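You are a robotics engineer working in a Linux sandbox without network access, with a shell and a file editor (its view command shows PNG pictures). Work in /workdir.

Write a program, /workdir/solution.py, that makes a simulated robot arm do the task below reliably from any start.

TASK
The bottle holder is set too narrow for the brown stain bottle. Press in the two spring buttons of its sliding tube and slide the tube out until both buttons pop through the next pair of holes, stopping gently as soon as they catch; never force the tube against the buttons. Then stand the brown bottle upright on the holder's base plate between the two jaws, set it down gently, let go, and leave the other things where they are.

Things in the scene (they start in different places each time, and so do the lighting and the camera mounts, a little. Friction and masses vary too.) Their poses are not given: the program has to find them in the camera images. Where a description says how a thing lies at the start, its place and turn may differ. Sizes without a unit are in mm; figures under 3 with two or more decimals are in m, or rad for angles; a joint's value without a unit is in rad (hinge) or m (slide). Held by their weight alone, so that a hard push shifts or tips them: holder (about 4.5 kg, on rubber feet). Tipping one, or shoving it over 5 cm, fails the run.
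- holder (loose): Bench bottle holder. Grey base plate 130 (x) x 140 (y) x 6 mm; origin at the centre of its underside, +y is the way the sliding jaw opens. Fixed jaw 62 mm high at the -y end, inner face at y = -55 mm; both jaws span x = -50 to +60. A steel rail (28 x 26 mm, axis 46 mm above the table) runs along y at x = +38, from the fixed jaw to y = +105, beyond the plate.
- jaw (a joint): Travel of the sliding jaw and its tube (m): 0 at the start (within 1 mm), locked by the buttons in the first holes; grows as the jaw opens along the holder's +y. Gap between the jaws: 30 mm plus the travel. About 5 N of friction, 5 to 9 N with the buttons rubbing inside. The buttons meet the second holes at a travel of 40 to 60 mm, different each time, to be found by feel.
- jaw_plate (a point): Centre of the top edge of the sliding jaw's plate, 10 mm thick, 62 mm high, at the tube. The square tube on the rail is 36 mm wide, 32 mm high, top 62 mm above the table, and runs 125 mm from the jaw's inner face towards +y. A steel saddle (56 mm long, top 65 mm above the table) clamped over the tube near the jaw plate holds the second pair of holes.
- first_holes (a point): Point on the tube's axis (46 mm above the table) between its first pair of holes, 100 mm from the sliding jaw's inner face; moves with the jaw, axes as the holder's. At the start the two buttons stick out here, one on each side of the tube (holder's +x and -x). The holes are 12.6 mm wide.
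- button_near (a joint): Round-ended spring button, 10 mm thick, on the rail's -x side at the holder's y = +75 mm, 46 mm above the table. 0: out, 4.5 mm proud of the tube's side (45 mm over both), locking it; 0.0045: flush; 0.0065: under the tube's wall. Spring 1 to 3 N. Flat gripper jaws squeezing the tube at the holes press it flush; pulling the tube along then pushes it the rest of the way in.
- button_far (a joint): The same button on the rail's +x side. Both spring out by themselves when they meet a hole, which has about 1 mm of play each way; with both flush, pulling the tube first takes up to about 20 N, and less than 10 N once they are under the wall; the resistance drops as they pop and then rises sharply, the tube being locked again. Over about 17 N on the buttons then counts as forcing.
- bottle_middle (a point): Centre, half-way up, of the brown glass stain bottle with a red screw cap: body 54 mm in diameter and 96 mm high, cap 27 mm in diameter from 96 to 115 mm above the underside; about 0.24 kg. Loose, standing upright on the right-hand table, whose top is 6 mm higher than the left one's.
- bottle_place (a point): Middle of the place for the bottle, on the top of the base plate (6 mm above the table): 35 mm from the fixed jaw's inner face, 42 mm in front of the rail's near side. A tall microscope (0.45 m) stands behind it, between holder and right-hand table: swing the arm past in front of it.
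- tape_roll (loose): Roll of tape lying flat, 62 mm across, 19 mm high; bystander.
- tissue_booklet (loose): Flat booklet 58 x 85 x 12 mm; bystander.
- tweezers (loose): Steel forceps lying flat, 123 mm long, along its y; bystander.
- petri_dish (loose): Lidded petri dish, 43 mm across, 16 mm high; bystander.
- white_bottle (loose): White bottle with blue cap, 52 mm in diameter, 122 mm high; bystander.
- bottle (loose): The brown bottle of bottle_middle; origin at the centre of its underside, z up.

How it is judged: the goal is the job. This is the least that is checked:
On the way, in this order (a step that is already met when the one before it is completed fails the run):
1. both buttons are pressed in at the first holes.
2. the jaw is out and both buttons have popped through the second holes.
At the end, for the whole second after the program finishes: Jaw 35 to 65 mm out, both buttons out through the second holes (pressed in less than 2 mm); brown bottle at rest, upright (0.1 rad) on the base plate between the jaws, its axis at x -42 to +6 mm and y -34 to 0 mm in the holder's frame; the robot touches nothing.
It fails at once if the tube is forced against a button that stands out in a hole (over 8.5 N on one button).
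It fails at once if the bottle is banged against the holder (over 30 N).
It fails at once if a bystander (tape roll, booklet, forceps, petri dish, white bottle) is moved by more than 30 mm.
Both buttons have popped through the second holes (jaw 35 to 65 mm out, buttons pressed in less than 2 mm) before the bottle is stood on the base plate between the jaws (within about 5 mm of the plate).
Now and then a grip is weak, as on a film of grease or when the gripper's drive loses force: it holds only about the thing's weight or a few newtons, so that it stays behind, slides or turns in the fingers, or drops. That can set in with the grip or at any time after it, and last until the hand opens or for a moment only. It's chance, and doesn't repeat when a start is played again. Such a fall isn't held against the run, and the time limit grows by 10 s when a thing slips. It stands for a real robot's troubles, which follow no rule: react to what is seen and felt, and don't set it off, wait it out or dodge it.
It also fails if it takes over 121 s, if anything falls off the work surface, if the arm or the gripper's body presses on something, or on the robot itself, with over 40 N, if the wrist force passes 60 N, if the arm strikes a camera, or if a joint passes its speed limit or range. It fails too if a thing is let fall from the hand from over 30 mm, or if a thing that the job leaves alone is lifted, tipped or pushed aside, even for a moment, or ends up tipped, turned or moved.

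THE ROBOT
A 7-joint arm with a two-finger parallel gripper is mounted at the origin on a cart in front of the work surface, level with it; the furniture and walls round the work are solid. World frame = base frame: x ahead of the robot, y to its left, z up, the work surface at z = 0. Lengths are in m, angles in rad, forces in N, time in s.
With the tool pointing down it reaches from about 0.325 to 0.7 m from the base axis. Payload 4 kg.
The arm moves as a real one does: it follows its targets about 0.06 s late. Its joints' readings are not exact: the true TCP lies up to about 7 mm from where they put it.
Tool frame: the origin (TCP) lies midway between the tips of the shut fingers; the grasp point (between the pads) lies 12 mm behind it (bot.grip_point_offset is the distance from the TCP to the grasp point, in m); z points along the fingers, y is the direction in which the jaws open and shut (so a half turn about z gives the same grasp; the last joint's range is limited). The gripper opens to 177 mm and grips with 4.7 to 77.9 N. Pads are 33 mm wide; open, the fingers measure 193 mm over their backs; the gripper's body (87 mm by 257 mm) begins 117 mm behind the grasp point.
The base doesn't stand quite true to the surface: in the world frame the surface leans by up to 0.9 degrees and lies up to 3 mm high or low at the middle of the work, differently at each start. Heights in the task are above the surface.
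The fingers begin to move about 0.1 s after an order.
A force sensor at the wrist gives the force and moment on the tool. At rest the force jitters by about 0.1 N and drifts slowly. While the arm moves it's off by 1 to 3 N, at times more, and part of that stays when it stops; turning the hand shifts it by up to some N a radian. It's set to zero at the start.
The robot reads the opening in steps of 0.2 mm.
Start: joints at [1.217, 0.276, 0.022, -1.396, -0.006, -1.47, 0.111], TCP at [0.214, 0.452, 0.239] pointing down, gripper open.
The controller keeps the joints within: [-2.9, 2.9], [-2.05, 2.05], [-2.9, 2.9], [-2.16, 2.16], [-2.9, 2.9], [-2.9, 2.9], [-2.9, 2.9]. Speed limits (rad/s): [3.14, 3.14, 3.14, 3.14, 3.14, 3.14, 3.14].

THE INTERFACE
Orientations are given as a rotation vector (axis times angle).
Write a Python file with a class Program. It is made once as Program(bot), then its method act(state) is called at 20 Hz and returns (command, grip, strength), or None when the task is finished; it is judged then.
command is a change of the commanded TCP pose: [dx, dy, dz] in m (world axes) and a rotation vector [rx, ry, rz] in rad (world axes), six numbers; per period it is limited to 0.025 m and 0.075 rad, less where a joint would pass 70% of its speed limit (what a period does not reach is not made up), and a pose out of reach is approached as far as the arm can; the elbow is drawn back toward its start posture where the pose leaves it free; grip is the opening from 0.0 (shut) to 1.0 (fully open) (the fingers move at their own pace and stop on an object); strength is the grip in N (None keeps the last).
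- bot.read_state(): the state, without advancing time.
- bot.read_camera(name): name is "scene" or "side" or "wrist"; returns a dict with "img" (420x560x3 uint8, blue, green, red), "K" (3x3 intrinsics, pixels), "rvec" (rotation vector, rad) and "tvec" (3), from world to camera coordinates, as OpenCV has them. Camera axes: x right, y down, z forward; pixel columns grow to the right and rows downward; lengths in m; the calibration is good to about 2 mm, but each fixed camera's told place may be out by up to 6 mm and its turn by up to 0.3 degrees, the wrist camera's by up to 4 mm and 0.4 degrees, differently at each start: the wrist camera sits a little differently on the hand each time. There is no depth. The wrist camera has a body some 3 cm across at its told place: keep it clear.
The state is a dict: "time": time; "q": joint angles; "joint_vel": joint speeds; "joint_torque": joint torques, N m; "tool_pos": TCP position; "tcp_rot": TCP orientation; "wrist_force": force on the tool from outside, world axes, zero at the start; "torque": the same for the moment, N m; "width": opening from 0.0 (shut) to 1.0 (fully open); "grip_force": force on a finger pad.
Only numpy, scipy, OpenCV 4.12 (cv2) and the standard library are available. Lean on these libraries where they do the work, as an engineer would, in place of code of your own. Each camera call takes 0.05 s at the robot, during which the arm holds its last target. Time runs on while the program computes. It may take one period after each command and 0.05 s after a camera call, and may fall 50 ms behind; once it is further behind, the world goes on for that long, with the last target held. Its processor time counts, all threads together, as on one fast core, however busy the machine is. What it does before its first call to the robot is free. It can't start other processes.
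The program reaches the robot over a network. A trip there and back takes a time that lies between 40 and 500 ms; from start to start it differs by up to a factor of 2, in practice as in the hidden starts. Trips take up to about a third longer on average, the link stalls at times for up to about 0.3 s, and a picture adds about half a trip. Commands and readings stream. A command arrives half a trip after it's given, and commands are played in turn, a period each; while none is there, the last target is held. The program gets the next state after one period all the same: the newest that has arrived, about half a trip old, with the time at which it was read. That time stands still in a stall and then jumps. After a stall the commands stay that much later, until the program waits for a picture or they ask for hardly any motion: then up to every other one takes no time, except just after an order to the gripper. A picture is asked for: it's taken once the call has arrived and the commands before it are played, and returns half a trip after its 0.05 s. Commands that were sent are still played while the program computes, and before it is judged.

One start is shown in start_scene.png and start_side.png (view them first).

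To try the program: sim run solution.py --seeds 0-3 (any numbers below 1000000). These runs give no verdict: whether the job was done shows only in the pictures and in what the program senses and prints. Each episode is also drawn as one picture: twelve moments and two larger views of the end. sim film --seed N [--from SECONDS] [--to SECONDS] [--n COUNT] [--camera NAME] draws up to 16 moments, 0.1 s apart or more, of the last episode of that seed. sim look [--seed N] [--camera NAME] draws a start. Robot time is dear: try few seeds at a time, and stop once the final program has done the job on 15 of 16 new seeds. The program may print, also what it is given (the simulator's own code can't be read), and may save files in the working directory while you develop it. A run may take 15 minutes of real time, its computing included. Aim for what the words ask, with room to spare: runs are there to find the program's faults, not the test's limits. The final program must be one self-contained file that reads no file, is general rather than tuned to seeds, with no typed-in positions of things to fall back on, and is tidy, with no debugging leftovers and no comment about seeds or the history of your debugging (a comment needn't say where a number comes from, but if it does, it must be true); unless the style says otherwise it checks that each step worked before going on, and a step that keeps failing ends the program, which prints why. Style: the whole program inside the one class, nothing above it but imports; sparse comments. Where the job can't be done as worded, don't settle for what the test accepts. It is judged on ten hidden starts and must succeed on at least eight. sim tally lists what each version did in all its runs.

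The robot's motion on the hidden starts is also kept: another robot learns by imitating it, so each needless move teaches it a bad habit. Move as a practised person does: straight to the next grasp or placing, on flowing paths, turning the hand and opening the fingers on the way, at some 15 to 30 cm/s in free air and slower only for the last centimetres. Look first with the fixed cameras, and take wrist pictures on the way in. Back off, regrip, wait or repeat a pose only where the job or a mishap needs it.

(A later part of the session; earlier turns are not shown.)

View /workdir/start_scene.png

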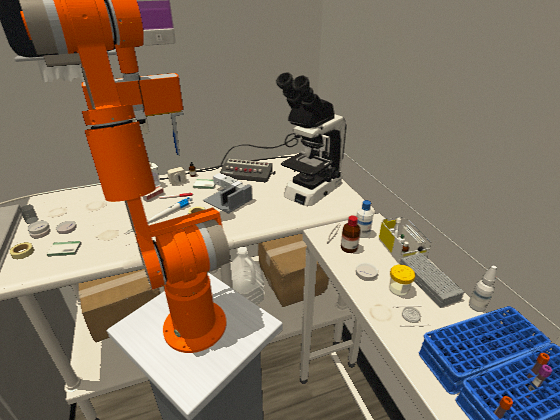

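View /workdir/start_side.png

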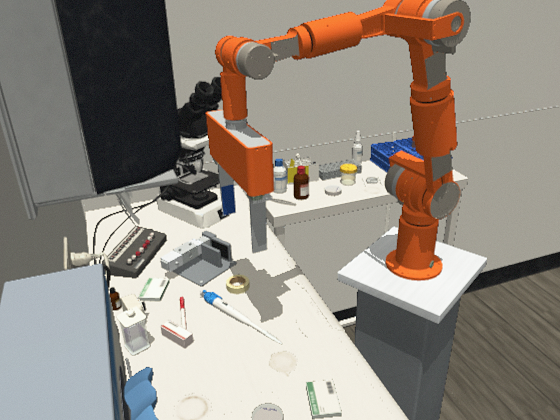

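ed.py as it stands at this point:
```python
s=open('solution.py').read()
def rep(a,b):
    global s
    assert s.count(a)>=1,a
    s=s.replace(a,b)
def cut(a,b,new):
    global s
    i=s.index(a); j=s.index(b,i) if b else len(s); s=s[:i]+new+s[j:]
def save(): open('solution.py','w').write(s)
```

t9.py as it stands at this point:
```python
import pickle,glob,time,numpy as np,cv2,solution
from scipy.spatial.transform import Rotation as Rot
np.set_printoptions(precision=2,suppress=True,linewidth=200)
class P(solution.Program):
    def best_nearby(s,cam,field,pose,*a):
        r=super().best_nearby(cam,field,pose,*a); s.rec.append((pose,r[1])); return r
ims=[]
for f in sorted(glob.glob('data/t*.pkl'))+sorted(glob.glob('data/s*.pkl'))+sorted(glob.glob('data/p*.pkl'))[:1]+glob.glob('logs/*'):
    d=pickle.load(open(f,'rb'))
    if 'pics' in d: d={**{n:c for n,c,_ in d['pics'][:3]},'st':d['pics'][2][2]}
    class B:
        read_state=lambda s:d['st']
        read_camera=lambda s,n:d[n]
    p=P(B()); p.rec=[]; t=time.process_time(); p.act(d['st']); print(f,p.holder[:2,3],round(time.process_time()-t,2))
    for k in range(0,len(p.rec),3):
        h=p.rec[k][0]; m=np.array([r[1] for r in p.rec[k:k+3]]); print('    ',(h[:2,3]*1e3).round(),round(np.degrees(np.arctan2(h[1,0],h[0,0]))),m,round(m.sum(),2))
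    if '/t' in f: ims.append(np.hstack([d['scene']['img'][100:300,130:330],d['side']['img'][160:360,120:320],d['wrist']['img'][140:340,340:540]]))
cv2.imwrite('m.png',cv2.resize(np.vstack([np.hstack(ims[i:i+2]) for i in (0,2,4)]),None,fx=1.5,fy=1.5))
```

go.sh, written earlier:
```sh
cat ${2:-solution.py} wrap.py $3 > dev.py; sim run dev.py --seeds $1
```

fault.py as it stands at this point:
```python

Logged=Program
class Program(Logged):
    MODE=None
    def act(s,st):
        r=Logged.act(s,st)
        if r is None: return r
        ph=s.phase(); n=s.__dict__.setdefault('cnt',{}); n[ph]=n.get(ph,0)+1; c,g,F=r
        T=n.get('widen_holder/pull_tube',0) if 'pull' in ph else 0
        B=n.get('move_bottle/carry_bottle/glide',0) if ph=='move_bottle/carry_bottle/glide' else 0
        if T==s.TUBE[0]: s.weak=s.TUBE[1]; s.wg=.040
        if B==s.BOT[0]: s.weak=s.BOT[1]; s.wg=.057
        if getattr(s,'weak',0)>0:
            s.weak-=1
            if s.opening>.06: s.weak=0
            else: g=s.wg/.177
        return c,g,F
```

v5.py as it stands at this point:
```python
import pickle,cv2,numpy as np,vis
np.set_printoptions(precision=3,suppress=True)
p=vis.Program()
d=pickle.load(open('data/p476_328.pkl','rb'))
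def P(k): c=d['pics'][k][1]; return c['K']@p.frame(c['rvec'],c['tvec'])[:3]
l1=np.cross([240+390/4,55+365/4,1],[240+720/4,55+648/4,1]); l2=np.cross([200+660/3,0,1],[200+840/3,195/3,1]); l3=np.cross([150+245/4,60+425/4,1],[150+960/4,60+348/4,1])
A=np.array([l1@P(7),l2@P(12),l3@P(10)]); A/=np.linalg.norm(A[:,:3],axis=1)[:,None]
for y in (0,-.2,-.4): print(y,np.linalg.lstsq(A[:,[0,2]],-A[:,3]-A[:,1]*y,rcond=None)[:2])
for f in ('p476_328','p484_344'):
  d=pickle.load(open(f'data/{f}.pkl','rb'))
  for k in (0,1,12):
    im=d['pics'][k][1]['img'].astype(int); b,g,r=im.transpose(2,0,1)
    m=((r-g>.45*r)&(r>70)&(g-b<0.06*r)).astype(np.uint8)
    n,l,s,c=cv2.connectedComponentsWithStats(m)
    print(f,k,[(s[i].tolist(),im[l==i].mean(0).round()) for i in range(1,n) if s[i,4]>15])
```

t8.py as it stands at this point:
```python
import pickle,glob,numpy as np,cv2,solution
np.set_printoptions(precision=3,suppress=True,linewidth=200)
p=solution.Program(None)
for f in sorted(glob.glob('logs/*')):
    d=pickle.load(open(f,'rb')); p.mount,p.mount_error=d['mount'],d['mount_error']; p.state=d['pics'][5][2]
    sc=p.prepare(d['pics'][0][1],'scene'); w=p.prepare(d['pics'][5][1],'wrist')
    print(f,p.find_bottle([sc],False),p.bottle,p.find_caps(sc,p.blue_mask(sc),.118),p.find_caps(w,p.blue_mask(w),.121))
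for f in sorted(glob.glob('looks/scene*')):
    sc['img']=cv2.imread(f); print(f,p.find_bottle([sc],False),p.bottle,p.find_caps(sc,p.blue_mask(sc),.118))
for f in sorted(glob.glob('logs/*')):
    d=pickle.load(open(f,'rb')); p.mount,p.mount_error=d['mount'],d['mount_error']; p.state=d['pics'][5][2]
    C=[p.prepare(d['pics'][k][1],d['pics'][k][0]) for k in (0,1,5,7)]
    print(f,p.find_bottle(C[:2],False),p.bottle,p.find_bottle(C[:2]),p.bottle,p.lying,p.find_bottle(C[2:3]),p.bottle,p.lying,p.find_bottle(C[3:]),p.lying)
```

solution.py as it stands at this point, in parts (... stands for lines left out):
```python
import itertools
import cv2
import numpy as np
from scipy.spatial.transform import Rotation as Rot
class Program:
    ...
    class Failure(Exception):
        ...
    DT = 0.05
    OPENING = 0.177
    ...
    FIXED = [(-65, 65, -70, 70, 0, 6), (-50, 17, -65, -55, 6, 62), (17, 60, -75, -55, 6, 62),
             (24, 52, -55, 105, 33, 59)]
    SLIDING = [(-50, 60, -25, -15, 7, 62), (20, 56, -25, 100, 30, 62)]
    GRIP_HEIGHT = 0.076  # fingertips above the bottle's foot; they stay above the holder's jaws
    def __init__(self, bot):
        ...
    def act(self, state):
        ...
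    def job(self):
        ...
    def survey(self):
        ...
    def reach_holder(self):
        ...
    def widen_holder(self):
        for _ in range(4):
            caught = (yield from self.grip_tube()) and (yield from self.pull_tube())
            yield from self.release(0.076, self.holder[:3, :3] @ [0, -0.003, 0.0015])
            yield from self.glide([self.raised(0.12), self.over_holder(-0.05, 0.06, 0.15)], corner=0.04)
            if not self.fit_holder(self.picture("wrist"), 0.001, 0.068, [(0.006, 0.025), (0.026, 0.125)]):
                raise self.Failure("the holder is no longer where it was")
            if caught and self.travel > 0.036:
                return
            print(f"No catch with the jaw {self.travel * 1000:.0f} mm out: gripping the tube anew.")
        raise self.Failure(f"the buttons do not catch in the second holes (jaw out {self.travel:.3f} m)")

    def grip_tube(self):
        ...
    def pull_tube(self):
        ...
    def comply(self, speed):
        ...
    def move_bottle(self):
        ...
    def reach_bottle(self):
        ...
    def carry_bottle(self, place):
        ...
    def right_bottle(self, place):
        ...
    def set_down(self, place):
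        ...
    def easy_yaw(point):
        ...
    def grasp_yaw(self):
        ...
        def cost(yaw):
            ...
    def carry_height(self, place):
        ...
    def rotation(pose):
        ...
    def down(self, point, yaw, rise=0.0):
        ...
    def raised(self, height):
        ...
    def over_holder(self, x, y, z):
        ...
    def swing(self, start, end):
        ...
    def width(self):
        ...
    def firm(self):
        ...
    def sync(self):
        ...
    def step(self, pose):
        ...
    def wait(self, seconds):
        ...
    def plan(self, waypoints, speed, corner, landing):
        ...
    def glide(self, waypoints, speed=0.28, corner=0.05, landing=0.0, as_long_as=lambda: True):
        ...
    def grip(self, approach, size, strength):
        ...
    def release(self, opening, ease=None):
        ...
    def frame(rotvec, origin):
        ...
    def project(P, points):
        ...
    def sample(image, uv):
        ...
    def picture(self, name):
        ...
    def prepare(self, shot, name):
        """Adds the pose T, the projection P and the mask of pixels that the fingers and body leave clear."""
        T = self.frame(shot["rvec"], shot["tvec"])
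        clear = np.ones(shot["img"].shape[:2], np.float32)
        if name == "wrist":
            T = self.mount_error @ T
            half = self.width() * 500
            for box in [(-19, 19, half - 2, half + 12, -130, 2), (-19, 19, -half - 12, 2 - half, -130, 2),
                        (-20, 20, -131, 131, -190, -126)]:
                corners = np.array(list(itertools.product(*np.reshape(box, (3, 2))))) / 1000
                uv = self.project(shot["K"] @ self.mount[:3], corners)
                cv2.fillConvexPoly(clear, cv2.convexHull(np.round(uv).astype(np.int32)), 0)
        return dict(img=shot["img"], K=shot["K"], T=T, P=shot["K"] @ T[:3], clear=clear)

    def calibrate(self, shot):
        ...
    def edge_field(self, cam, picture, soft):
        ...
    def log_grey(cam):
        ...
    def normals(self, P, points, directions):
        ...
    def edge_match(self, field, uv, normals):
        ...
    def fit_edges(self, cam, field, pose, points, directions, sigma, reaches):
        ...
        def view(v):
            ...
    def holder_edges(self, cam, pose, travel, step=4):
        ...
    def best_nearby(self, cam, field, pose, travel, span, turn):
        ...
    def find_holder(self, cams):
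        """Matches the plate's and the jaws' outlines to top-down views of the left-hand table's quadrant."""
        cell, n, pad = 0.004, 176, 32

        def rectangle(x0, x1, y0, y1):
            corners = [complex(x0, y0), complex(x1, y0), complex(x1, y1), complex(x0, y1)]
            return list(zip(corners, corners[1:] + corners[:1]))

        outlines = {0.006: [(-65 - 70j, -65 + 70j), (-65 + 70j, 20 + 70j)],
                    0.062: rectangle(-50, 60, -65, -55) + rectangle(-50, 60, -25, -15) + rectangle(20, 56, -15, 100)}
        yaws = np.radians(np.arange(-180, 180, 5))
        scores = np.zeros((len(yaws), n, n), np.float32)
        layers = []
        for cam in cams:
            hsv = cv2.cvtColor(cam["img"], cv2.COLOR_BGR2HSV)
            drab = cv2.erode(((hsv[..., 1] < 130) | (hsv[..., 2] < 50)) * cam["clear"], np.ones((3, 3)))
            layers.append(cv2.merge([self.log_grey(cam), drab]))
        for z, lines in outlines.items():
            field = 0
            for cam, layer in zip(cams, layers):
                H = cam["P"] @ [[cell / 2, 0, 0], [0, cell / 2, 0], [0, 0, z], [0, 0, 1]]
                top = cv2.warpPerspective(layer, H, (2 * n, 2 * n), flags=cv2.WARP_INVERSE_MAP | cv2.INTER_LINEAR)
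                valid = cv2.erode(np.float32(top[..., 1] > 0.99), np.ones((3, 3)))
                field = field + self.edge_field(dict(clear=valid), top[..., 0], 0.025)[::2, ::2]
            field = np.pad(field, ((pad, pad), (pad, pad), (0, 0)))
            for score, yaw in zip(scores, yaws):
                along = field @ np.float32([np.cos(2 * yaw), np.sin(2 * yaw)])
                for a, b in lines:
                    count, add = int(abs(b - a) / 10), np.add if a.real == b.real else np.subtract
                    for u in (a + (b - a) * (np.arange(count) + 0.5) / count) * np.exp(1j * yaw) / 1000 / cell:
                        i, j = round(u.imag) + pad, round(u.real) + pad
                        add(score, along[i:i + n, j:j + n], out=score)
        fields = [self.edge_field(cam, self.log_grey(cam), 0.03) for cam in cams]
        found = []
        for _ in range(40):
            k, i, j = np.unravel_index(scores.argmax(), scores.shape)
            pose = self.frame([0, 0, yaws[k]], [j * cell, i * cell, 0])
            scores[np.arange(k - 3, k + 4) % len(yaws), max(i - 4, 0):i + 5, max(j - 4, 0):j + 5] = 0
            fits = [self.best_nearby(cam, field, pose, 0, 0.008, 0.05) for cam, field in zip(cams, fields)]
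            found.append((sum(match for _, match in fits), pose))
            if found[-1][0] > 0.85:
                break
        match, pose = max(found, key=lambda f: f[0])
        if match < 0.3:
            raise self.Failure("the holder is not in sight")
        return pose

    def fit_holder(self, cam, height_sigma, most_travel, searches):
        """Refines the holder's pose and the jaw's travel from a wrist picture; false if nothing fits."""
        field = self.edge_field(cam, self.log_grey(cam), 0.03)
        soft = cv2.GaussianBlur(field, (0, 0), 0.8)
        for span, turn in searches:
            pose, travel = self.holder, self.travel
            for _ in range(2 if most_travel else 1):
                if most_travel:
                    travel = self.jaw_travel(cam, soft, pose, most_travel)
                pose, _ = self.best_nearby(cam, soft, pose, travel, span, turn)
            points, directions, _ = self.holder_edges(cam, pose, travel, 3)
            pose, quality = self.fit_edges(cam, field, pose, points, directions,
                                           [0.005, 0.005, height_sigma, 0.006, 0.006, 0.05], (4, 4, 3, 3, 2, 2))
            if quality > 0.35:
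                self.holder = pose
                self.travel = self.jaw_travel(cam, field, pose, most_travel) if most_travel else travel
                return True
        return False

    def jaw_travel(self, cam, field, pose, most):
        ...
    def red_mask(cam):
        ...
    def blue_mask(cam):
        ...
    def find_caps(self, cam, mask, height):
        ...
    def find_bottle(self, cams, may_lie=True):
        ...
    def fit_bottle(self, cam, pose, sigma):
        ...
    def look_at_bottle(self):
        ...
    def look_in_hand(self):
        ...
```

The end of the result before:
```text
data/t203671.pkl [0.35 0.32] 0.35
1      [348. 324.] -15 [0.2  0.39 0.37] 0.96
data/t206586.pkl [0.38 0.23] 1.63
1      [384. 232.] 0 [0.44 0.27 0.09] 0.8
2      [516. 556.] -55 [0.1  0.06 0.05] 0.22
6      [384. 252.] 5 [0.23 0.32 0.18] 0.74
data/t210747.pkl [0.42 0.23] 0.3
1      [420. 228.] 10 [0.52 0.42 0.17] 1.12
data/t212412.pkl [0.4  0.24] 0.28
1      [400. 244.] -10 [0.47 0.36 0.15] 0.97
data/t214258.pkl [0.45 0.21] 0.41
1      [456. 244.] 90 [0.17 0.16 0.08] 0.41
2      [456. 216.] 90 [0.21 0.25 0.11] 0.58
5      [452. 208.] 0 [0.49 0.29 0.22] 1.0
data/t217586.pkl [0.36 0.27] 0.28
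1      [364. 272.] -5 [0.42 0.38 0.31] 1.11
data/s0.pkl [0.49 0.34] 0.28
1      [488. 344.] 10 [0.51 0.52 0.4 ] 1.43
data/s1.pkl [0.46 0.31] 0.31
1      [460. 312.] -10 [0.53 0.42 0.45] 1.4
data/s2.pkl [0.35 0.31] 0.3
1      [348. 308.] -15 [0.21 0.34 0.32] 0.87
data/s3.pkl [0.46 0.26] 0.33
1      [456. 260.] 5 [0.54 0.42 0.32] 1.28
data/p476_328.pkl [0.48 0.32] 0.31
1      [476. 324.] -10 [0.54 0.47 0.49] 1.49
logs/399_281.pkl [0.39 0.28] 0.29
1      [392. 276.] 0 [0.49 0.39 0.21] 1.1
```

```bash
cd /workdir; sed -i 's/found\[-1\]\[0\] > 0.85/found[-1][0] > 0.8/; s/for _ in range(40):/for _ in range(24):/; s/if quality > 0.35:/if quality > 0.38:/' solution.py
cat > f5.py <<'E'

Logged=Program
class Program(Logged):
    first=True
    def find_holder(s,c):
        h=Logged.find_holder(s,c)
        if s.first: s.first=False; h=h@s.frame([0,0,.3],[-.035,.03,0])
        return h
    def act(s,st):
        r=Logged.act(s,st)
        if r is None: return r
        ph=s.phase(); s.n=getattr(s,'n',0)+(ph=='move_bottle/carry_bottle/glide')
        if 0<s.n<999 and s.opening>.06: s.n=999
        if 0<s.n<999: return r[0],r[1],4.7
        return r
E
rm -f logs/*; sh go.sh 211 solution.py f5.py; python3 clr.py; sed -n '/# ---- Finding the holder/,$p' solution.py; awk 'length>120' solution.py
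```

```text
seed 211: ran (38.69 s, 0.63 s of it while the program computed)
  peaks (forces smoothed over 0.04 s; joint_speed as a share of its limit): {'wrist_N': 17.35, 'joint_speed': 0.34}
  printed:
      fit t=1.6 q=0.66 [ 2.9 -0.2  0.4] [-0. -0.  0.] moved [ 2.9 -0.2  0.4]
    0.0 reach_holder/glide w=177.0 trav=0.0
      fit t=4.2 q=0.02 [424.7 240.4   0.6] [ 0.  -0.   8.4] moved [-1.2 -2.5  0.6]
      fit t=4.2 q=0.05 [428.2 218.8  -0.1] [ 0.  -0.  10.1] moved [-1.1  0.1 -0.1]
    The holder is not as it seemed from afar: searching again.
      fit t=5.9 q=0.54 [463.1 213.6  -2.5] [ 0.1 -0.   4.6] moved [ 0.3 -1.4 -2.5]
    5.3 widen_holder/grip_tube w=110.0 trav=0.0
    7.9 widen_holder/pull_tube w=36.3 trav=0.0
    13.5 widen_holder/release w=36.2 trav=41.3
    14.0 widen_holder/glide w=36.2 trav=41.3
      fit t=15.9 q=0.55 [462.6 214.6  -2. ] [0.1 0.1 4.6] moved [-0.5  1.   0.5]
    15.2 move_bottle/reach_bottle w=76.0 trav=42.0
      fit t=19.2 q=0.79 [ 616.4 -154.8    1.9] [ 0. -0.  0.] moved [-0.9 -0.7 -4.1]
    18.6 move_bottle/carry_bottle w=76.0 trav=42.0
      fit t=22.3 q=0.69 [ 612.5 -153.    74.5] [ 0.2 -0.3 -0. ] moved [-0.3 -0.8  0.8]
    The grip on the bottle has slipped.
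    26.5 move_bottle/release w=53.8 trav=42.0
    26.7 move_bottle/glide w=53.8 trav=42.0
      fit t=28.0 q=0.73 [ 616.9 -154.4    0.5] [ 0. -0.  0.] moved [-1.7 -0.7 -1.5]
    The bottle is not in its place: gripping it anew.
    27.4 move_bottle/carry_bottle w=76.0 trav=42.0
      fit t=32.7 q=0.63 [443.1 193.3  89.4] [ 0.2 -0.1  0. ] moved [-0.9 -0.7 -1.6]
    32.1 move_bottle/set_down w=53.4 trav=42.0
    35.6 move_bottle/release w=53.8 trav=42.0
    35.8 move_bottle/glide w=53.8 trav=42.0
      fit t=37.2 q=0.55 [445.3 194.1   3.7] [0. 0. 0.] moved [-0.7 -1.1 -0.3]
    Done: jaw 42 mm out, bottle at x -19, y -19 mm.
    36.5  w=76.0 trav=42.0
    log 462_214 lag 0.49
seed 211 drawn, picture: /workdir/pics/film_51_211.png
1 run
logs/462_214.pkl cam-mic 67@18 cam-wall 59@20 body-mic 47@8 body-wall 55@20 col 87@7 | break 15.8 catch [10.7] set 13.1 q4 -1.91 lag 0.49
    # ---- Finding the holder

    def holder_edges(self, cam, pose, travel, step=4):
        """Points on the holder's edges that the camera sees, the edges' directions, and which of them slide."""
        boxes = self.FIXED + [np.add(box, [0, 0, travel * 1000, travel * 1000, 0, 0]) for box in self.SLIDING]
        points, axes, slides = [], [], []
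        for n, box in enumerate(boxes):
            spans = np.reshape(box, (3, 2))
            for axis, (low, high) in enumerate(spans):
                ticks = list(spans)
                ticks[axis] = np.arange(low + step / 2, high - 1, step)
                new = list(itertools.product(*ticks))
                points += new
                axes += [axis] * len(new)
                slides += [n >= len(self.FIXED)] * len(new)
        points = np.array(points, float)
        eye = np.linalg.inv(cam["T"] @ pose)[:3, 3] * 1000
        cores = np.reshape(boxes, (-1, 1, 3, 2)) + [0.2, -0.2]
        hits = (cores - points[..., None]) / (eye - points + 1e-9)[..., None]
        enter, leave = hits.min(3).max(2), hits.max(3).min(2)
        seen = ~((enter < leave) & (leave > 0)).any(0)
        return points[seen] / 1000, np.eye(3)[axes][seen], np.array(slides)[seen]

    def best_nearby(self, cam, field, pose, travel, span, turn):
        """The best of a grid of flat shifts and turns about a holder pose, and its mean edge match."""
        points, directions, _ = self.holder_edges(cam, pose, travel, 8)
        steps = np.arange(-span, span + 1e-6, 0.002)
        trials = np.tile(np.eye(4), (len(steps) ** 2, 1, 1))
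        trials[:, :2, 3] = list(itertools.product(steps, steps))
        turns = [self.frame([0, 0, a], [0, 0, 0]) for a in np.arange(-turn, turn + 1e-6, 0.025)]
        trials = pose @ np.concatenate([trials @ t for t in turns])
        normals = self.normals(cam["P"] @ pose, points, directions)
        scores = self.edge_match(field, self.project(cam["P"] @ trials, points), normals).mean(1)
        return trials[scores.argmax()], scores.max()

    def find_holder(self, cams):
        """Matches the plate's and the jaws' outlines to top-down views of the left-hand table's quadrant."""
        cell, n, pad = 0.004, 176, 32

        def rectangle(x0, x1, y0, y1):
            corners = [complex(x0, y0), complex(x1, y0), complex(x1, y1), complex(x0, y1)]
            return list(zip(corners, corners[1:] + corners[:1]))

        outlines = {0.006: [(-65 - 70j, -65 + 70j), (-65 + 70j, 20 + 70j)],
                    0.062: rectangle(-50, 60, -65, -55) + rectangle(-50, 60, -25, -15) + rectangle(20, 56, -15, 100)}
        yaws = np.radians(np.arange(-180, 180, 5))
        scores = np.zeros((len(yaws), n, n), np.float32)
        layers = []
        for cam in cams:
            hsv = cv2.cvtColor(cam["img"], cv2.COLOR_BGR2HSV)
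            drab = cv2.erode(((hsv[..., 1] < 130) | (hsv[..., 2] < 50)) * cam["clear"], np.ones((3, 3)))
            layers.append(cv2.merge([self.log_grey(cam), drab]))
        for z, lines in outlines.items():
            field = 0
            for cam, layer in zip(cams, layers):
                H = cam["P"] @ [[cell / 2, 0, 0], [0, cell / 2, 0], [0, 0, z], [0, 0, 1]]
                top = cv2.warpPerspective(layer, H, (2 * n, 2 * n), flags=cv2.WARP_INVERSE_MAP | cv2.INTER_LINEAR)
                valid = cv2.erode(np.float32(top[..., 1] > 0.99), np.ones((3, 3)))
                field = field + self.edge_field(dict(clear=valid), top[..., 0], 0.025)[::2, ::2]
            field = np.pad(field, ((pad, pad), (pad, pad), (0, 0)))
            for score, yaw in zip(scores, yaws):
                along = field @ np.float32([np.cos(2 * yaw), np.sin(2 * yaw)])
                for a, b in lines:
                    count, add = int(abs(b - a) / 10), np.add if a.real == b.real else np.subtract
                    for u in (a + (b - a) * (np.arange(count) + 0.5) / count) * np.exp(1j * yaw) / 1000 / cell:
                        i, j = round(u.imag) + pad, round(u.real) + pad
                        add(score, along[i:i + n, j:j + n], out=score)
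        fields = [self.edge_field(cam, self.log_grey(cam), 0.03) for cam in cams]
        found = []
        for _ in range(24):
            k, i, j = np.unravel_index(scores.argmax(), scores.shape)
            pose = self.frame([0, 0, yaws[k]], [j * cell, i * cell, 0])
            scores[np.arange(k - 3, k + 4) % len(yaws), max(i - 4, 0):i + 5, max(j - 4, 0):j + 5] = 0
            fits = [self.best_nearby(cam, field, pose, 0, 0.008, 0.05) for cam, field in zip(cams, fields)]
            found.append((sum(match for _, match in fits), pose))
            if found[-1][0] > 0.8:
                break
        match, pose = max(found, key=lambda f: f[0])
        if match < 0.3:
            raise self.Failure("the holder is not in sight")
        return pose

    def fit_holder(self, cam, height_sigma, most_travel, searches):
        """Refines the holder's pose and the jaw's travel from a wrist picture; false if nothing fits."""
        field = self.edge_field(cam, self.log_grey(cam), 0.03)
        soft = cv2.GaussianBlur(field, (0, 0), 0.8)
        for span, turn in searches:
            pose, travel = self.holder, self.travel
            for _ in range(2 if most_travel else 1):
                if most_travel:
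                    travel = self.jaw_travel(cam, soft, pose, most_travel)
                pose, _ = self.best_nearby(cam, soft, pose, travel, span, turn)
            points, directions, _ = self.holder_edges(cam, pose, travel, 3)
            pose, quality = self.fit_edges(cam, field, pose, points, directions,
                                           [0.005, 0.005, height_sigma, 0.006, 0.006, 0.05], (4, 4, 3, 3, 2, 2))
            if quality > 0.38:
                self.holder = pose
                self.travel = self.jaw_travel(cam, field, pose, most_travel) if most_travel else travel
                return True
        return False

    def jaw_travel(self, cam, field, pose, most):
        """The travel that best fits the picture, favouring the one that was felt."""
        points, directions, slides = self.holder_edges(cam, pose, most / 2, 3)
        across = slides & (directions[:, 1] == 0)
        points, directions = points[across], directions[across]
        travels = np.arange(-0.002, most, 0.0005)
        P = cam["P"] @ pose
        uv = self.project(P, points + np.outer(travels - most / 2, [0, 1, 0])[:, None])
        match = self.edge_match(field, uv, self.normals(P, points, directions)).sum(1)
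        return travels[np.argmax(match * (1 + 0.6 * np.exp(-((travels - self.travel) / 0.004) ** 2)))]

    # ---- Finding the bottles

    @staticmethod
    def red_mask(cam):
        b, g, r = cv2.split(cam["img"].astype(np.float32))
        return (r - g > 0.35 * r) & (r > 70) & (abs(g - b) < 0.25 * (r - g) + 2)

    @staticmethod
    def blue_mask(cam):
        b, g, r = cv2.split(cam["img"].astype(np.float32))
        return (b - r > 0.3 * b) & (b > 60) & (g > r)

    def find_caps(self, cam, mask, height):
        """Where the cap-sized blobs of a mask would be at the given height, if that is within reach."""
        mask = cv2.morphologyEx(np.uint8(mask * cam["clear"]), cv2.MORPH_CLOSE, np.ones((2, 2)), anchor=(0, 0))
        _, labels, stats, centres = cv2.connectedComponentsWithStats(mask)
        thickness = cv2.distanceTransform(mask, cv2.DIST_L2, 3)
        eye = np.linalg.inv(cam["T"])[:3, 3]
        caps = []
        for label in np.flatnonzero(stats[1:, 4] > 8) + 1:
            left, top, wide, high, area = stats[label]
            box = np.s_[top:top + high, left:left + wide]
            ray = np.linalg.solve(cam["P"][:, :3], [*centres[label], 1])
            depth = (height - eye[2]) / ray[2]
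            cap, size = eye + depth * ray, 0.027 * cam["K"][0, 0] / depth
            compact = thickness[box][labels[box] == label].max() > 0.2 * max(wide, high)
            if compact and depth > 0 and 0.2 < area / size ** 2 < 2 and 0.28 < np.hypot(*cap[:2]) < 0.72:
                caps.append(cap)
        return caps

    def find_bottle(self, cams, may_lie=True):
        """Finds brown glass behind a red cap; sets the bottle's foot and, if it lies, its direction."""
        angles = np.linspace(0, 2 * np.pi, 8, endpoint=False)
        glass = np.array([(0.02 * np.cos(a), 0.02 * np.sin(a), z) for a in angles for z in (0.007, 0.06, 0.07, 0.08)])
        poses = []
        for cam in cams:
            red = self.red_mask(cam)
            poses += [self.frame([0, 0, 0], cap - [0, 0, 0.108]) for cap in self.find_caps(cam, red, 0.114)]
            for cap in self.find_caps(cam, red, 0.03) if may_lie else ():
                for a in np.radians(np.arange(0, 360, 3)):
                    axis = np.array([np.cos(a), np.sin(a), 0])
                    poses.append(self.frame(np.cross([0, 0, np.pi / 2], axis), cap - 0.106 * axis))
        if not poses:
            return False
        shares = []
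        for cam in cams:
            b, g, r = cv2.split(cam["img"].astype(np.float32))
            brown = np.float32((r - b > 0.2 * r) & (r - g > 0.15 * r) & (g < 90) & (r < 160)) * cam["clear"]
            uv = self.project(cam["P"] @ np.array(poses), glass)
            shares.append(self.sample(cv2.blur(brown, (3, 3)), uv).mean(1))
        best = np.argmax(np.sum(shares, 0))
        if np.max(shares, 0)[best] < 0.45:
            return False
        self.bottle, axis = poses[best][:3, 3], poses[best][:3, 2]
        self.lying = axis if axis[2] < 0.5 else None
        return True

    def fit_bottle(self, cam, pose, sigma):
        """Fits the bottle's outline and the rim of its cap."""
        angles = np.linspace(0, 2 * np.pi, 48, endpoint=False)
        ring = np.c_[np.cos(angles), np.sin(angles), 0 * angles]
        points = np.vstack([ring * r + [0, 0, z] for r, z in ((0.0135, 0.115), (0.027, 0.074), (0.027, 0.003))])
        directions = np.tile(np.cross([0, 0, 1], ring), (3, 1))
        outline = cv2.convexHull(np.float32(self.project(cam["P"] @ pose, points)), returnPoints=False)
        seen = np.union1d(outline.ravel(), np.arange(len(ring)))
        field = self.edge_field(cam, np.log(cam["img"][..., 2].astype(np.float32) + 20), 0.05)
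        return self.fit_edges(cam, field, pose, points[seen], directions[seen], sigma, (5, 5, 4, 3, 2, 2))

    def look_at_bottle(self):
        """Refines the bottle's place from a wrist picture; false if it is not in it."""
        cam = self.picture("wrist")
        ground = self.bottle[2] if self.lying is None else 0.003
        caps = self.find_caps(cam, self.red_mask(cam), ground + 0.11)
        for cap in sorted(caps, key=lambda cap: np.linalg.norm(cap - self.bottle))[:2]:
            pose, quality = self.fit_bottle(cam, self.frame([0, 0, 0], cap - [0, 0, 0.11]), [0.005] * 5 + [0.001])
            if quality > 0.42:
                self.bottle, self.lying = pose[:3, 3], None
                near = self.find_caps(cam, self.blue_mask(cam), ground + 0.115)
                self.white_caps = near + [old for old in self.white_caps
                                          if all(np.linalg.norm(old - new) > 0.04 for new in near)]
                return True
        return self.find_bottle([cam])

    def look_in_hand(self):
        """Measures the offset from the fingertips to the held bottle's foot; false if the hand is empty."""
        cam = self.picture("wrist")
        if self.width() < 0.02:
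            return False
        tip, red = self.pose[:3], self.red_mask(cam)
        depths = self.GRIP_HEIGHT + np.arange(-0.008, 0.04, 0.002)
        caps = [(np.linalg.norm((cap - tip)[:2]), depth) for depth in depths
                for cap in self.find_caps(cam, red, tip[2] - depth + 0.107)]
        depth = min(caps)[1] if caps else self.GRIP_HEIGHT
        pose, quality = self.fit_bottle(cam, self.frame([0, 0, 0], tip - [0, 0, depth]),
                                        [0.003, 0.003, 0.005, 0.01, 0.01, 0.001])
        self.hang = pose[:3, 3] - tip if quality > 0.3 else np.array([0, 0, -depth])
        return True
```

```bash
cd /workdir; sim run solution.py --seeds 300-307 | grep -v -E 'drawn|printed'
```

```text
seed 300: ran (24.53 s, 0.29 s of it while the program computed)
  peaks (forces smoothed over 0.04 s; joint_speed as a share of its limit): {'wrist_N': 17.73, 'joint_speed': 0.26}
    Done: jaw 44 mm out, bottle at x -20, y -19 mm.
seed 301: ran (19.41 s, 0.2 s of it while the program computed)
  peaks (forces smoothed over 0.04 s; joint_speed as a share of its limit): {'wrist_N': 16.51, 'joint_speed': 0.32}
    Giving up: the wrist camera does not find the bottle
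seed 302: ran (29.96 s, 0.19 s of it while the program computed)
  peaks (forces smoothed over 0.04 s; joint_speed as a share of its limit): {'wrist_N': 17.05, 'joint_speed': 0.3}
    Done: jaw 56 mm out, bottle at x -20, y -16 mm.
seed 303: ran (26.89 s, 0.18 s of it while the program computed)
  peaks (forces smoothed over 0.04 s; joint_speed as a share of its limit): {'wrist_N': 16.44, 'joint_speed': 0.29}
    Done: jaw 58 mm out, bottle at x -17, y -14 mm.
seed 304: ran (27.4 s, 0.25 s of it while the program computed)
  peaks (forces smoothed over 0.04 s; joint_speed as a share of its limit): {'wrist_N': 18.23, 'joint_speed': 0.29}
    Done: jaw 45 mm out, bottle at x -19, y -20 mm.
seed 305: ran (26.55 s, 0.17 s of it while the program computed)
  peaks (forces smoothed over 0.04 s; joint_speed as a share of its limit): {'wrist_N': 15.88, 'joint_speed': 0.27}
    Done: jaw 50 mm out, bottle at x -18, y -17 mm.
seed 306: ran (24.01 s, 0.14 s of it while the program computed)
  peaks (forces smoothed over 0.04 s; joint_speed as a share of its limit): {'wrist_N': 16.43, 'joint_speed': 0.3}
    Done: jaw 44 mm out, bottle at x -18, y -19 mm.
seed 307: ran (30.93 s, 0.23 s of it while the program computed)
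  peaks (forces smoothed over 0.04 s; joint_speed as a share of its limit): {'wrist_N': 15.57, 'joint_speed': 0.29}
    Done: jaw 59 mm out, bottle at x -19, y -15 mm.
8 run
```

View /workdir/pics/film_52_301.png

```bash
cd /workdir; ls pics | grep _301; rm -f logs/*; sh go.sh 301 | tail -8; python3 - <<'E'
import pickle,glob,cv2,numpy as np,solution
np.set_printoptions(precision=3,suppress=True)
d=pickle.load(open(glob.glob('logs/*')[0],'rb')); p=solution.Program(None); p.mount,p.mount_error=d['mount'],d['mount_error']; p.state=d['pics'][-1][2]
o=[]
for k in (0,1,-1):
    c=p.prepare(d['pics'][k][1],d['pics'][k][0]); print(p.find_caps(c,p.red_mask(c),.114),p.find_bottle([c],False) and p.bottle); im=c['img'].copy(); im[p.red_mask(c)]=(0,255,0); o.append(np.vstack([c['img'],im]))
cv2.imwrite('m.png',np.hstack(o))
E
```

View /workdir/m.png

```text
The path /workdir/pics/film_52_301.png does not exist. Please provide a valid path.
```

```text
film_59_301.png
    12.7 widen_holder/glide w=35.6 trav=45.6
      fit t=14.5 q=0.42 [476.  302.1  -3.1] [-0.1  0.1 12.7] moved [-0.7  0.1  0.1]
    13.9 move_bottle/reach_bottle w=76.0 trav=45.5
    Giving up: the wrist camera does not find the bottle
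    17.8  w=76.0 trav=45.5
    log 475_302 lag 0.43
seed 301 drawn, picture: /workdir/pics/film_60_301.png
1 run
[array([0.238, 0.45 , 0.114]), array([ 0.415, -0.242,  0.114]), array([ 0.193, -0.619,  0.114])] [ 0.415 -0.242  0.006]
[array([ 0.424, -0.234,  0.114])] [ 0.424 -0.234  0.006]
[] False
```

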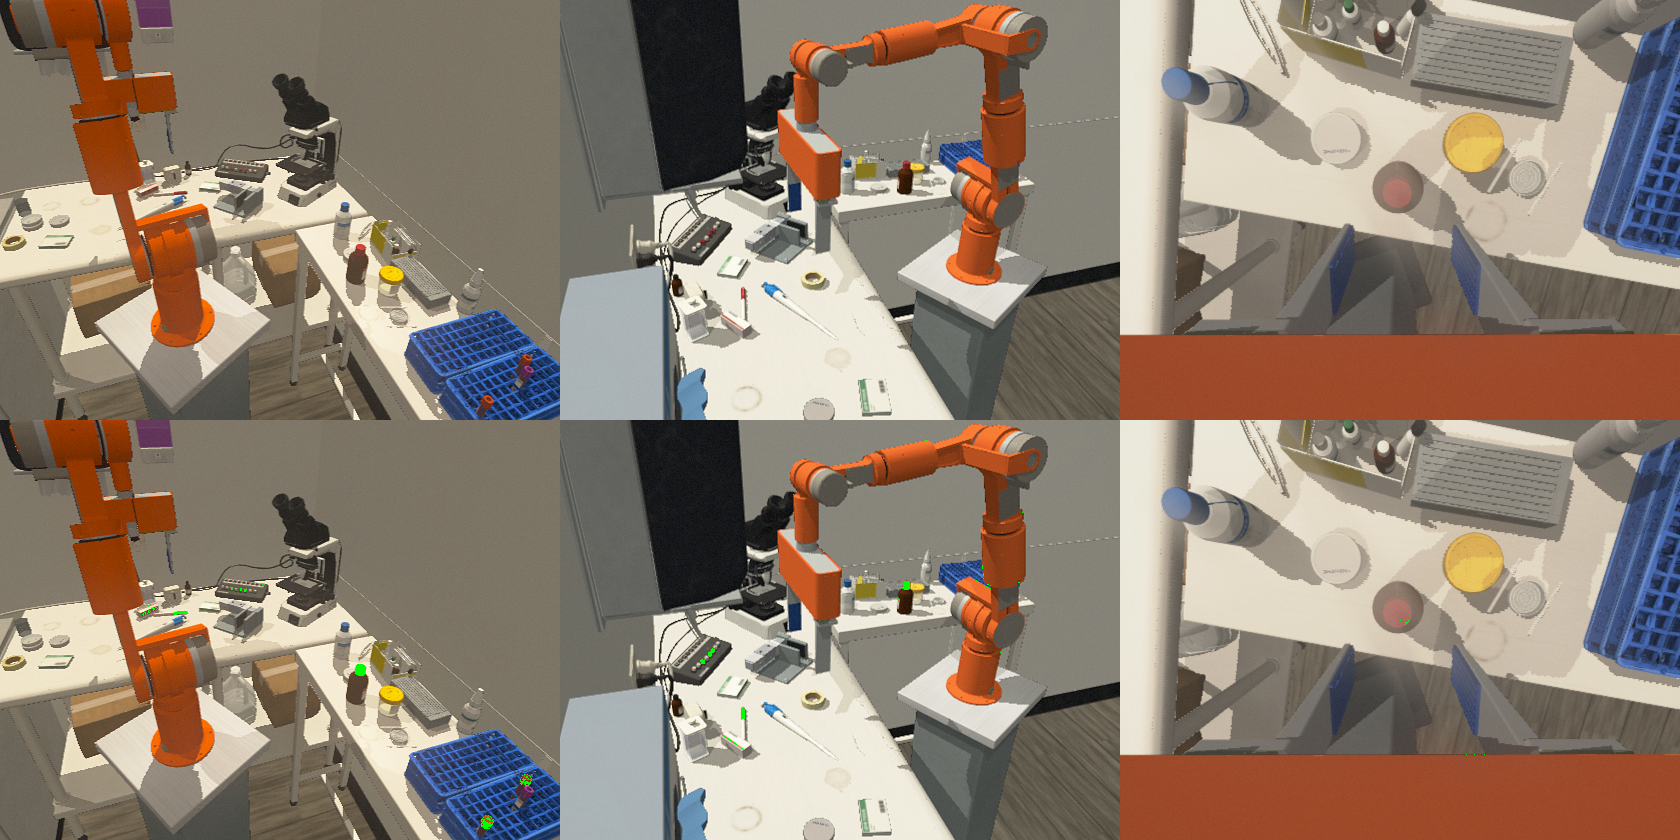

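```bash
cd /workdir; cp logs/475_302.pkl keep301.pkl; python3 - <<'E'
from ed import *
rep('''        return dict(img=shot["img"], K=shot["K"], T=T, P=shot["K"] @ T[:3], clear=clear)''',
'''        darkest = np.minimum.reduce(cv2.split(shot["img"]))
        glare = float(np.percentile(darkest[::2, ::2], 0.5))
        veil = np.minimum(cv2.erode(darkest, np.ones((45, 45), np.uint8)), 2.5 * glare)
        colours = cv2.split(np.float32(shot["img"] - 0.9 * veil[..., None]))
        return dict(img=cv2.subtract(shot["img"], (glare,) * 3), colours=colours,
                    K=shot["K"], T=T, P=shot["K"] @ T[:3], clear=clear)''')
rep('''"""Adds the pose T, the projection P and the mask of pixels that the fingers and body leave clear."""''',
    '''"""Takes off the lens glare; adds the pose T, the projection P and the pixels the hand leaves clear."""''')
rep('b, g, r = cv2.split(cam["img"].astype(np.float32))','b, g, r = cam["colours"]')
rep('(r - g > 0.35 * r) & (r > 70) & (abs(g - b) < 0.25 * (r - g) + 2)','(r - g > 0.35 * r) & (r > 50) & (abs(g - b) < 0.2 * (r - g) + 2)')
rep('(b > 60)','(b > 45)')
rep('''    def fit_bottle(self, cam, pose, sigma):
        """Fits the bottle's outline and the rim of its cap."""''','''    def fit_bottle(self, cam, pose, sigma, span=0.0):
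        """Fits the standing bottle's outline and the rim of its cap, searching up to span sideways."""''')
rep('''        return self.fit_edges(cam, field, pose, points[seen], directions[seen], sigma, (5, 5, 4, 3, 2, 2))''',
'''        points, directions = points[seen], directions[seen]
        steps = np.arange(-span, span + 1e-6, 0.0015)
        trials = np.tile(pose, (len(steps) ** 2, 1, 1))
        trials[:, :2, 3] += list(itertools.product(steps, steps))
        match = self.edge_match(field, self.project(cam["P"] @ trials, points),
                                self.normals(cam["P"] @ pose, points, directions))
        return self.fit_edges(cam, field, trials[match.sum(1).argmax()], points, directions, sigma, (5, 5, 4, 3, 2, 2))''')
rep('''        for cap in sorted(caps, key=lambda cap: np.linalg.norm(cap - self.bottle))[:2]:
            pose, quality = self.fit_bottle(cam, self.frame([0, 0, 0], cap - [0, 0, 0.11]), [0.005] * 5 + [0.001])
''','''        guesses = [(cap - [0, 0, 0.11], 0.009) for cap in caps]
        guesses.sort(key=lambda guess: np.linalg.norm(guess[0] - self.bottle))
        for foot, span in guesses[:2] + [(np.r_[self.bottle[:2], ground], 0.03)]:
            pose, quality = self.fit_bottle(cam, self.frame([0, 0, 0], foot), [0.005] * 5 + [0.001], span)
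''')
rep('''        depth = min(caps)[1] if caps else self.GRIP_HEIGHT
''','''        depth = min(caps)[1] if caps else self.GRIP_HEIGHT + (0.025 if self.width() < 0.04 else 0)
''')
rep('''[(0.006, 0.025), (0.026, 0.125)]):
                raise self.Failure("the holder is no longer where it was")''','''[(0.006, 0.025), (0.026, 0.125)]):
                raise self.Failure("the holder is no longer where it was")''')
rep('''            if quality > 0.38:
''','''            if quality > (0.28 if most_travel else 0.36):
''')
save()
E
cat > t10.py <<'E'
import pickle,glob,time,numpy as np,cv2,solution
np.set_printoptions(precision=1,suppress=True,linewidth=200)
class P(solution.Program):
    def fit_edges(s,*a):
        r=super().fit_edges(*a); s.q.append(round(float(r[1]),2)); return r
def haze(c,a):
    c=dict(c); c['img']=np.uint8(np.clip(c['img']*(1-a)+a*np.array([225,238,250]),0,255)); return c
d=pickle.load(open('keep301.pkl','rb'))
def mk(shot,st,mount,err):
    class B:
        read_state=lambda s:st
        read_camera=lambda s,n:shot
    p=P(B()); p.q=[]; p.mount,p.mount_error,p.state=mount,err,st; p.lying=None; p.white_caps=[]; return p
for a in (0,.2):
  for k in (3,4):
    p=mk(haze(d['pics'][k][1],a),d['pics'][k][2],d['mount'],d['mount_error']); p.holder=d['holder']; p.travel=0 if k==3 else .045
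    print(a,k,p.fit_holder(p.picture('wrist'),.004,0 if k==3 else .068,[(.014,.1)]),p.q,p.holder[:3,3]*1e3,p.travel)
cases=[(d['pics'][5],d['mount'],d['mount_error'],[.415,-.242,.006])]
for f,b in (('p476_328',[.482,-.225,.006]),('p484_344',[.477,-.252,.006])):
    e=pickle.load(open(f'data/{f}.pkl','rb')); _,c,st=e['pics'][2]; m=P.frame(c['rvec'],c['tvec'])@P.frame(st['tcp_rot'],st['tool_pos'])
    cases+=[(e['pics'][12],m,np.eye(4),b),(e['pics'][8],m,np.eye(4),[e['h'][0]-.02,e['h'][1],.006])]
for (n,c,st),m,err,b in cases:
  for a in (0,.2,.4):
    p=mk(haze(c,a),st,m,err); p.bottle=np.array(b); t=time.process_time(); r=p.look_at_bottle(); t=time.process_time()-t; cam=p.picture('wrist')
    print(a,r,p.bottle*1e3,p.q,'caps',len(p.find_caps(cam,p.red_mask(cam),.114)),np.array(p.white_caps)*1e3,round(t,2))
sc=dict(d['pics'][0][1])
for f in sorted(glob.glob('looks/scene*')):
    sc['img']=cv2.imread(f); o=[]
    for a in (0,.2,.4):
        c=p.prepare(haze(sc,a),'scene'); o.append((p.find_bottle([c],False) and (p.bottle[:2]*1e3).round().tolist(),[(w[:2]*1e3).round().tolist() for w in p.find_caps(c,p.blue_mask(c),.118) if w[1]<0]))
    print(f[-6:],o)
E
python3 t10.py; python3 t9.py | awk '/pkl/{print; n=0; next}{n++; if($NF>0.62)print n,$0}'
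```

```text
0 3 True [0.51] [476.8 301.5  -4.1] 0
0 4 True [0.45] [475.9 302.1  -2.9] 0.0455
0.2 3 True [0.5] [476.8 301.5  -4.2] 0
0.2 4 True [0.45] [475.9 302.1  -2.9] 0.0455
0 True [ 422.7 -240.8    2.8] [0.65] caps 1 [[573.6 -95.7 121. ]] 0.03
0.2 True [ 422.7 -240.8    2.8] [0.64] caps 1 [[575.7 -97.4 121. ]] 0.03
0.4 True [ 422.7 -240.8    3. ] [0.61] caps 0 [[ 576.9 -100.9  121. ]] 0.04
0 True [ 491.  -229.     2.9] [0.78] caps 1 [[ 628.  -106.6  121. ]] 0.03
0.2 True [ 491.1 -229.     3. ] [0.77] caps 1 [[ 628.8 -106.   121. ]] 0.02
0.4 True [ 491.1 -229.     3. ] [0.75] caps 1 [[ 629.5 -106.1  121. ]] 0.02
0 False [456. 328.   6.] [0.22] caps 0 [] 0.04
0.2 False [456. 328.   6.] [0.21] caps 0 [] 0.04
0.4 False [456. 328.   6.] [0.2] caps 0 [] 0.03
0 True [ 485.  -248.8    4.3] [0.67] caps 1 [[ 644.8 -159.   121. ]] 0.03
0.2 True [ 485.1 -248.8    4.4] [0.66] caps 1 [[ 645. -159.  121.]] 0.03
0.4 True [ 485.1 -248.8    4.5] [0.64] caps 1 [[ 645.1 -159.   121. ]] 0.03
0 False [464. 344.   6.] [0.22] caps 0 [] 0.03
0.2 False [464. 344.   6.] [0.22] caps 0 [] 0.04
0.4 False [464. 344.   6.] [0.22] caps 0 [] 0.03
10.png [([524.0, -139.0], [[648.0, -134.0]]), ([524.0, -139.0], [[649.0, -135.0]]), ([525.0, -139.0], [[665.0, -128.0]])]
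11.png [([563.0, -130.0], [[671.0, -172.0]]), ([564.0, -130.0], [[670.0, -172.0]]), ([564.0, -130.0], [[671.0, -171.0]])]
12.png [([470.0, -242.0], [[695.0, -134.0]]), ([470.0, -242.0], [[704.0, -133.0]]), ([469.0, -242.0], [])]
13.png [([509.0, -240.0], [[669.0, -132.0]]), ([510.0, -240.0], [[669.0, -132.0]]), ([510.0, -240.0], [[669.0, -131.0]])]
14.png [([663.0, -161.0], [[569.0, -104.0]]), ([664.0, -160.0], [[568.0, -104.0]]), ([664.0, -160.0], [[573.0, -102.0]])]
15.png [([430.0, -195.0], [[657.0, -137.0]]), ([430.0, -195.0], [[657.0, -137.0]]), ([430.0, -195.0], [[656.0, -136.0]])]
16.png [([523.0, -128.0], [[661.0, -133.0]]), ([523.0, -127.0], [[661.0, -133.0]]), ([523.0, -127.0], [[661.0, -133.0]])]
17.png [([531.0, -203.0], [[661.0, -110.0]]), ([531.0, -203.0], [[661.0, -109.0]]), ([531.0, -203.0], [[662.0, -109.0]])]
18.png [([419.0, -260.0], [[661.0, -138.0]]), ([419.0, -260.0], [[665.0, -134.0]]), ([420.0, -259.0], [[677.0, -130.0]])]
19.png [([535.0, -160.0], [[624.0, -129.0]]), ([535.0, -160.0], [[624.0, -129.0]]), ([535.0, -160.0], [[624.0, -129.0]])]
20.png [([552.0, -162.0], [[691.0, -96.0]]), ([552.0, -162.0], [[691.0, -96.0]]), ([552.0, -162.0], [[691.0, -97.0]])]
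21.png [([525.0, -233.0], [[629.0, -148.0]]), ([525.0, -233.0], [[630.0, -148.0]]), ([525.0, -233.0], [[630.0, -148.0]])]
22.png [([549.0, -102.0], [[673.0, -145.0]]), (False, [[680.0, -143.0]]), ([562.0, -95.0], [[690.0, -137.0]])]
23.png [([424.0, -232.0], [[659.0, -105.0]]), ([424.0, -231.0], [[659.0, -105.0]]), ([425.0, -231.0], [[667.0, -102.0]])]
24.png [([450.0, -226.0], [[654.0, -144.0]]), ([450.0, -226.0], [[653.0, -144.0]]), ([451.0, -226.0], [[654.0, -144.0]])]
25.png [([516.0, -83.0], [[607.0, -145.0]]), ([516.0, -84.0], [[607.0, -144.0]]), ([517.0, -83.0], [[608.0, -145.0]])]
26.png [([546.0, -154.0], [[700.0, -127.0]]), ([547.0, -154.0], [[700.0, -127.0]]), ([547.0, -154.0], [[701.0, -127.0]])]
27.png [([398.0, -254.0], [[687.0, -113.0]]), ([398.0, -254.0], [[688.0, -112.0]]), ([398.0, -254.0], [[687.0, -113.0]])]
28.png [([529.0, -102.0], [[666.0, -89.0]]), ([529.0, -103.0], [[666.0, -89.0]]), ([529.0, -103.0], [[683.0, -80.0]])]
29.png [([505.0, -144.0], [[663.0, -113.0]]), ([504.0, -144.0], [[664.0, -112.0]]), ([504.0, -144.0], [[664.0, -113.0]])]
data/t203671.pkl [0.35 0.32] 0.35
1      [348. 324.] -15 [0.2  0.4  0.38] 0.98
data/t206586.pkl [0.38 0.23] 0.32
1      [384. 232.] 0 [0.44 0.27 0.09] 0.81
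data/t210747.pkl [0.42 0.23] 0.3
1      [420. 228.] 10 [0.52 0.43 0.18] 1.13
data/t212412.pkl [0.4  0.24] 0.34
1      [400. 244.] -10 [0.47 0.36 0.15] 0.98
data/t214258.pkl [0.45 0.21] 0.37
5      [452. 208.] 0 [0.49 0.3  0.23] 1.02
data/t217586.pkl [0.36 0.27] 0.29
1      [364. 272.] -5 [0.42 0.39 0.32] 1.13
data/s0.pkl [0.49 0.35] 0.3
1      [488. 352.] 15 [0.5  0.55 0.53] 1.58
data/s1.pkl [0.46 0.31] 0.33
1      [460. 312.] -10 [0.53 0.43 0.46] 1.42
data/s2.pkl [0.35 0.31] 0.32
1      [348. 308.] -15 [0.21 0.34 0.33] 0.89
data/s3.pkl [0.46 0.26] 0.35
1      [456. 260.] 5 [0.54 0.43 0.33] 1.3
data/p476_328.pkl [0.48 0.32] 0.34
1      [476. 324.] -10 [0.54 0.48 0.51] 1.52
logs/475_302.pkl [0.48 0.3 ] 0.33
1      [476. 304.] 15 [0.39 0.49 0.45] 1.33
```

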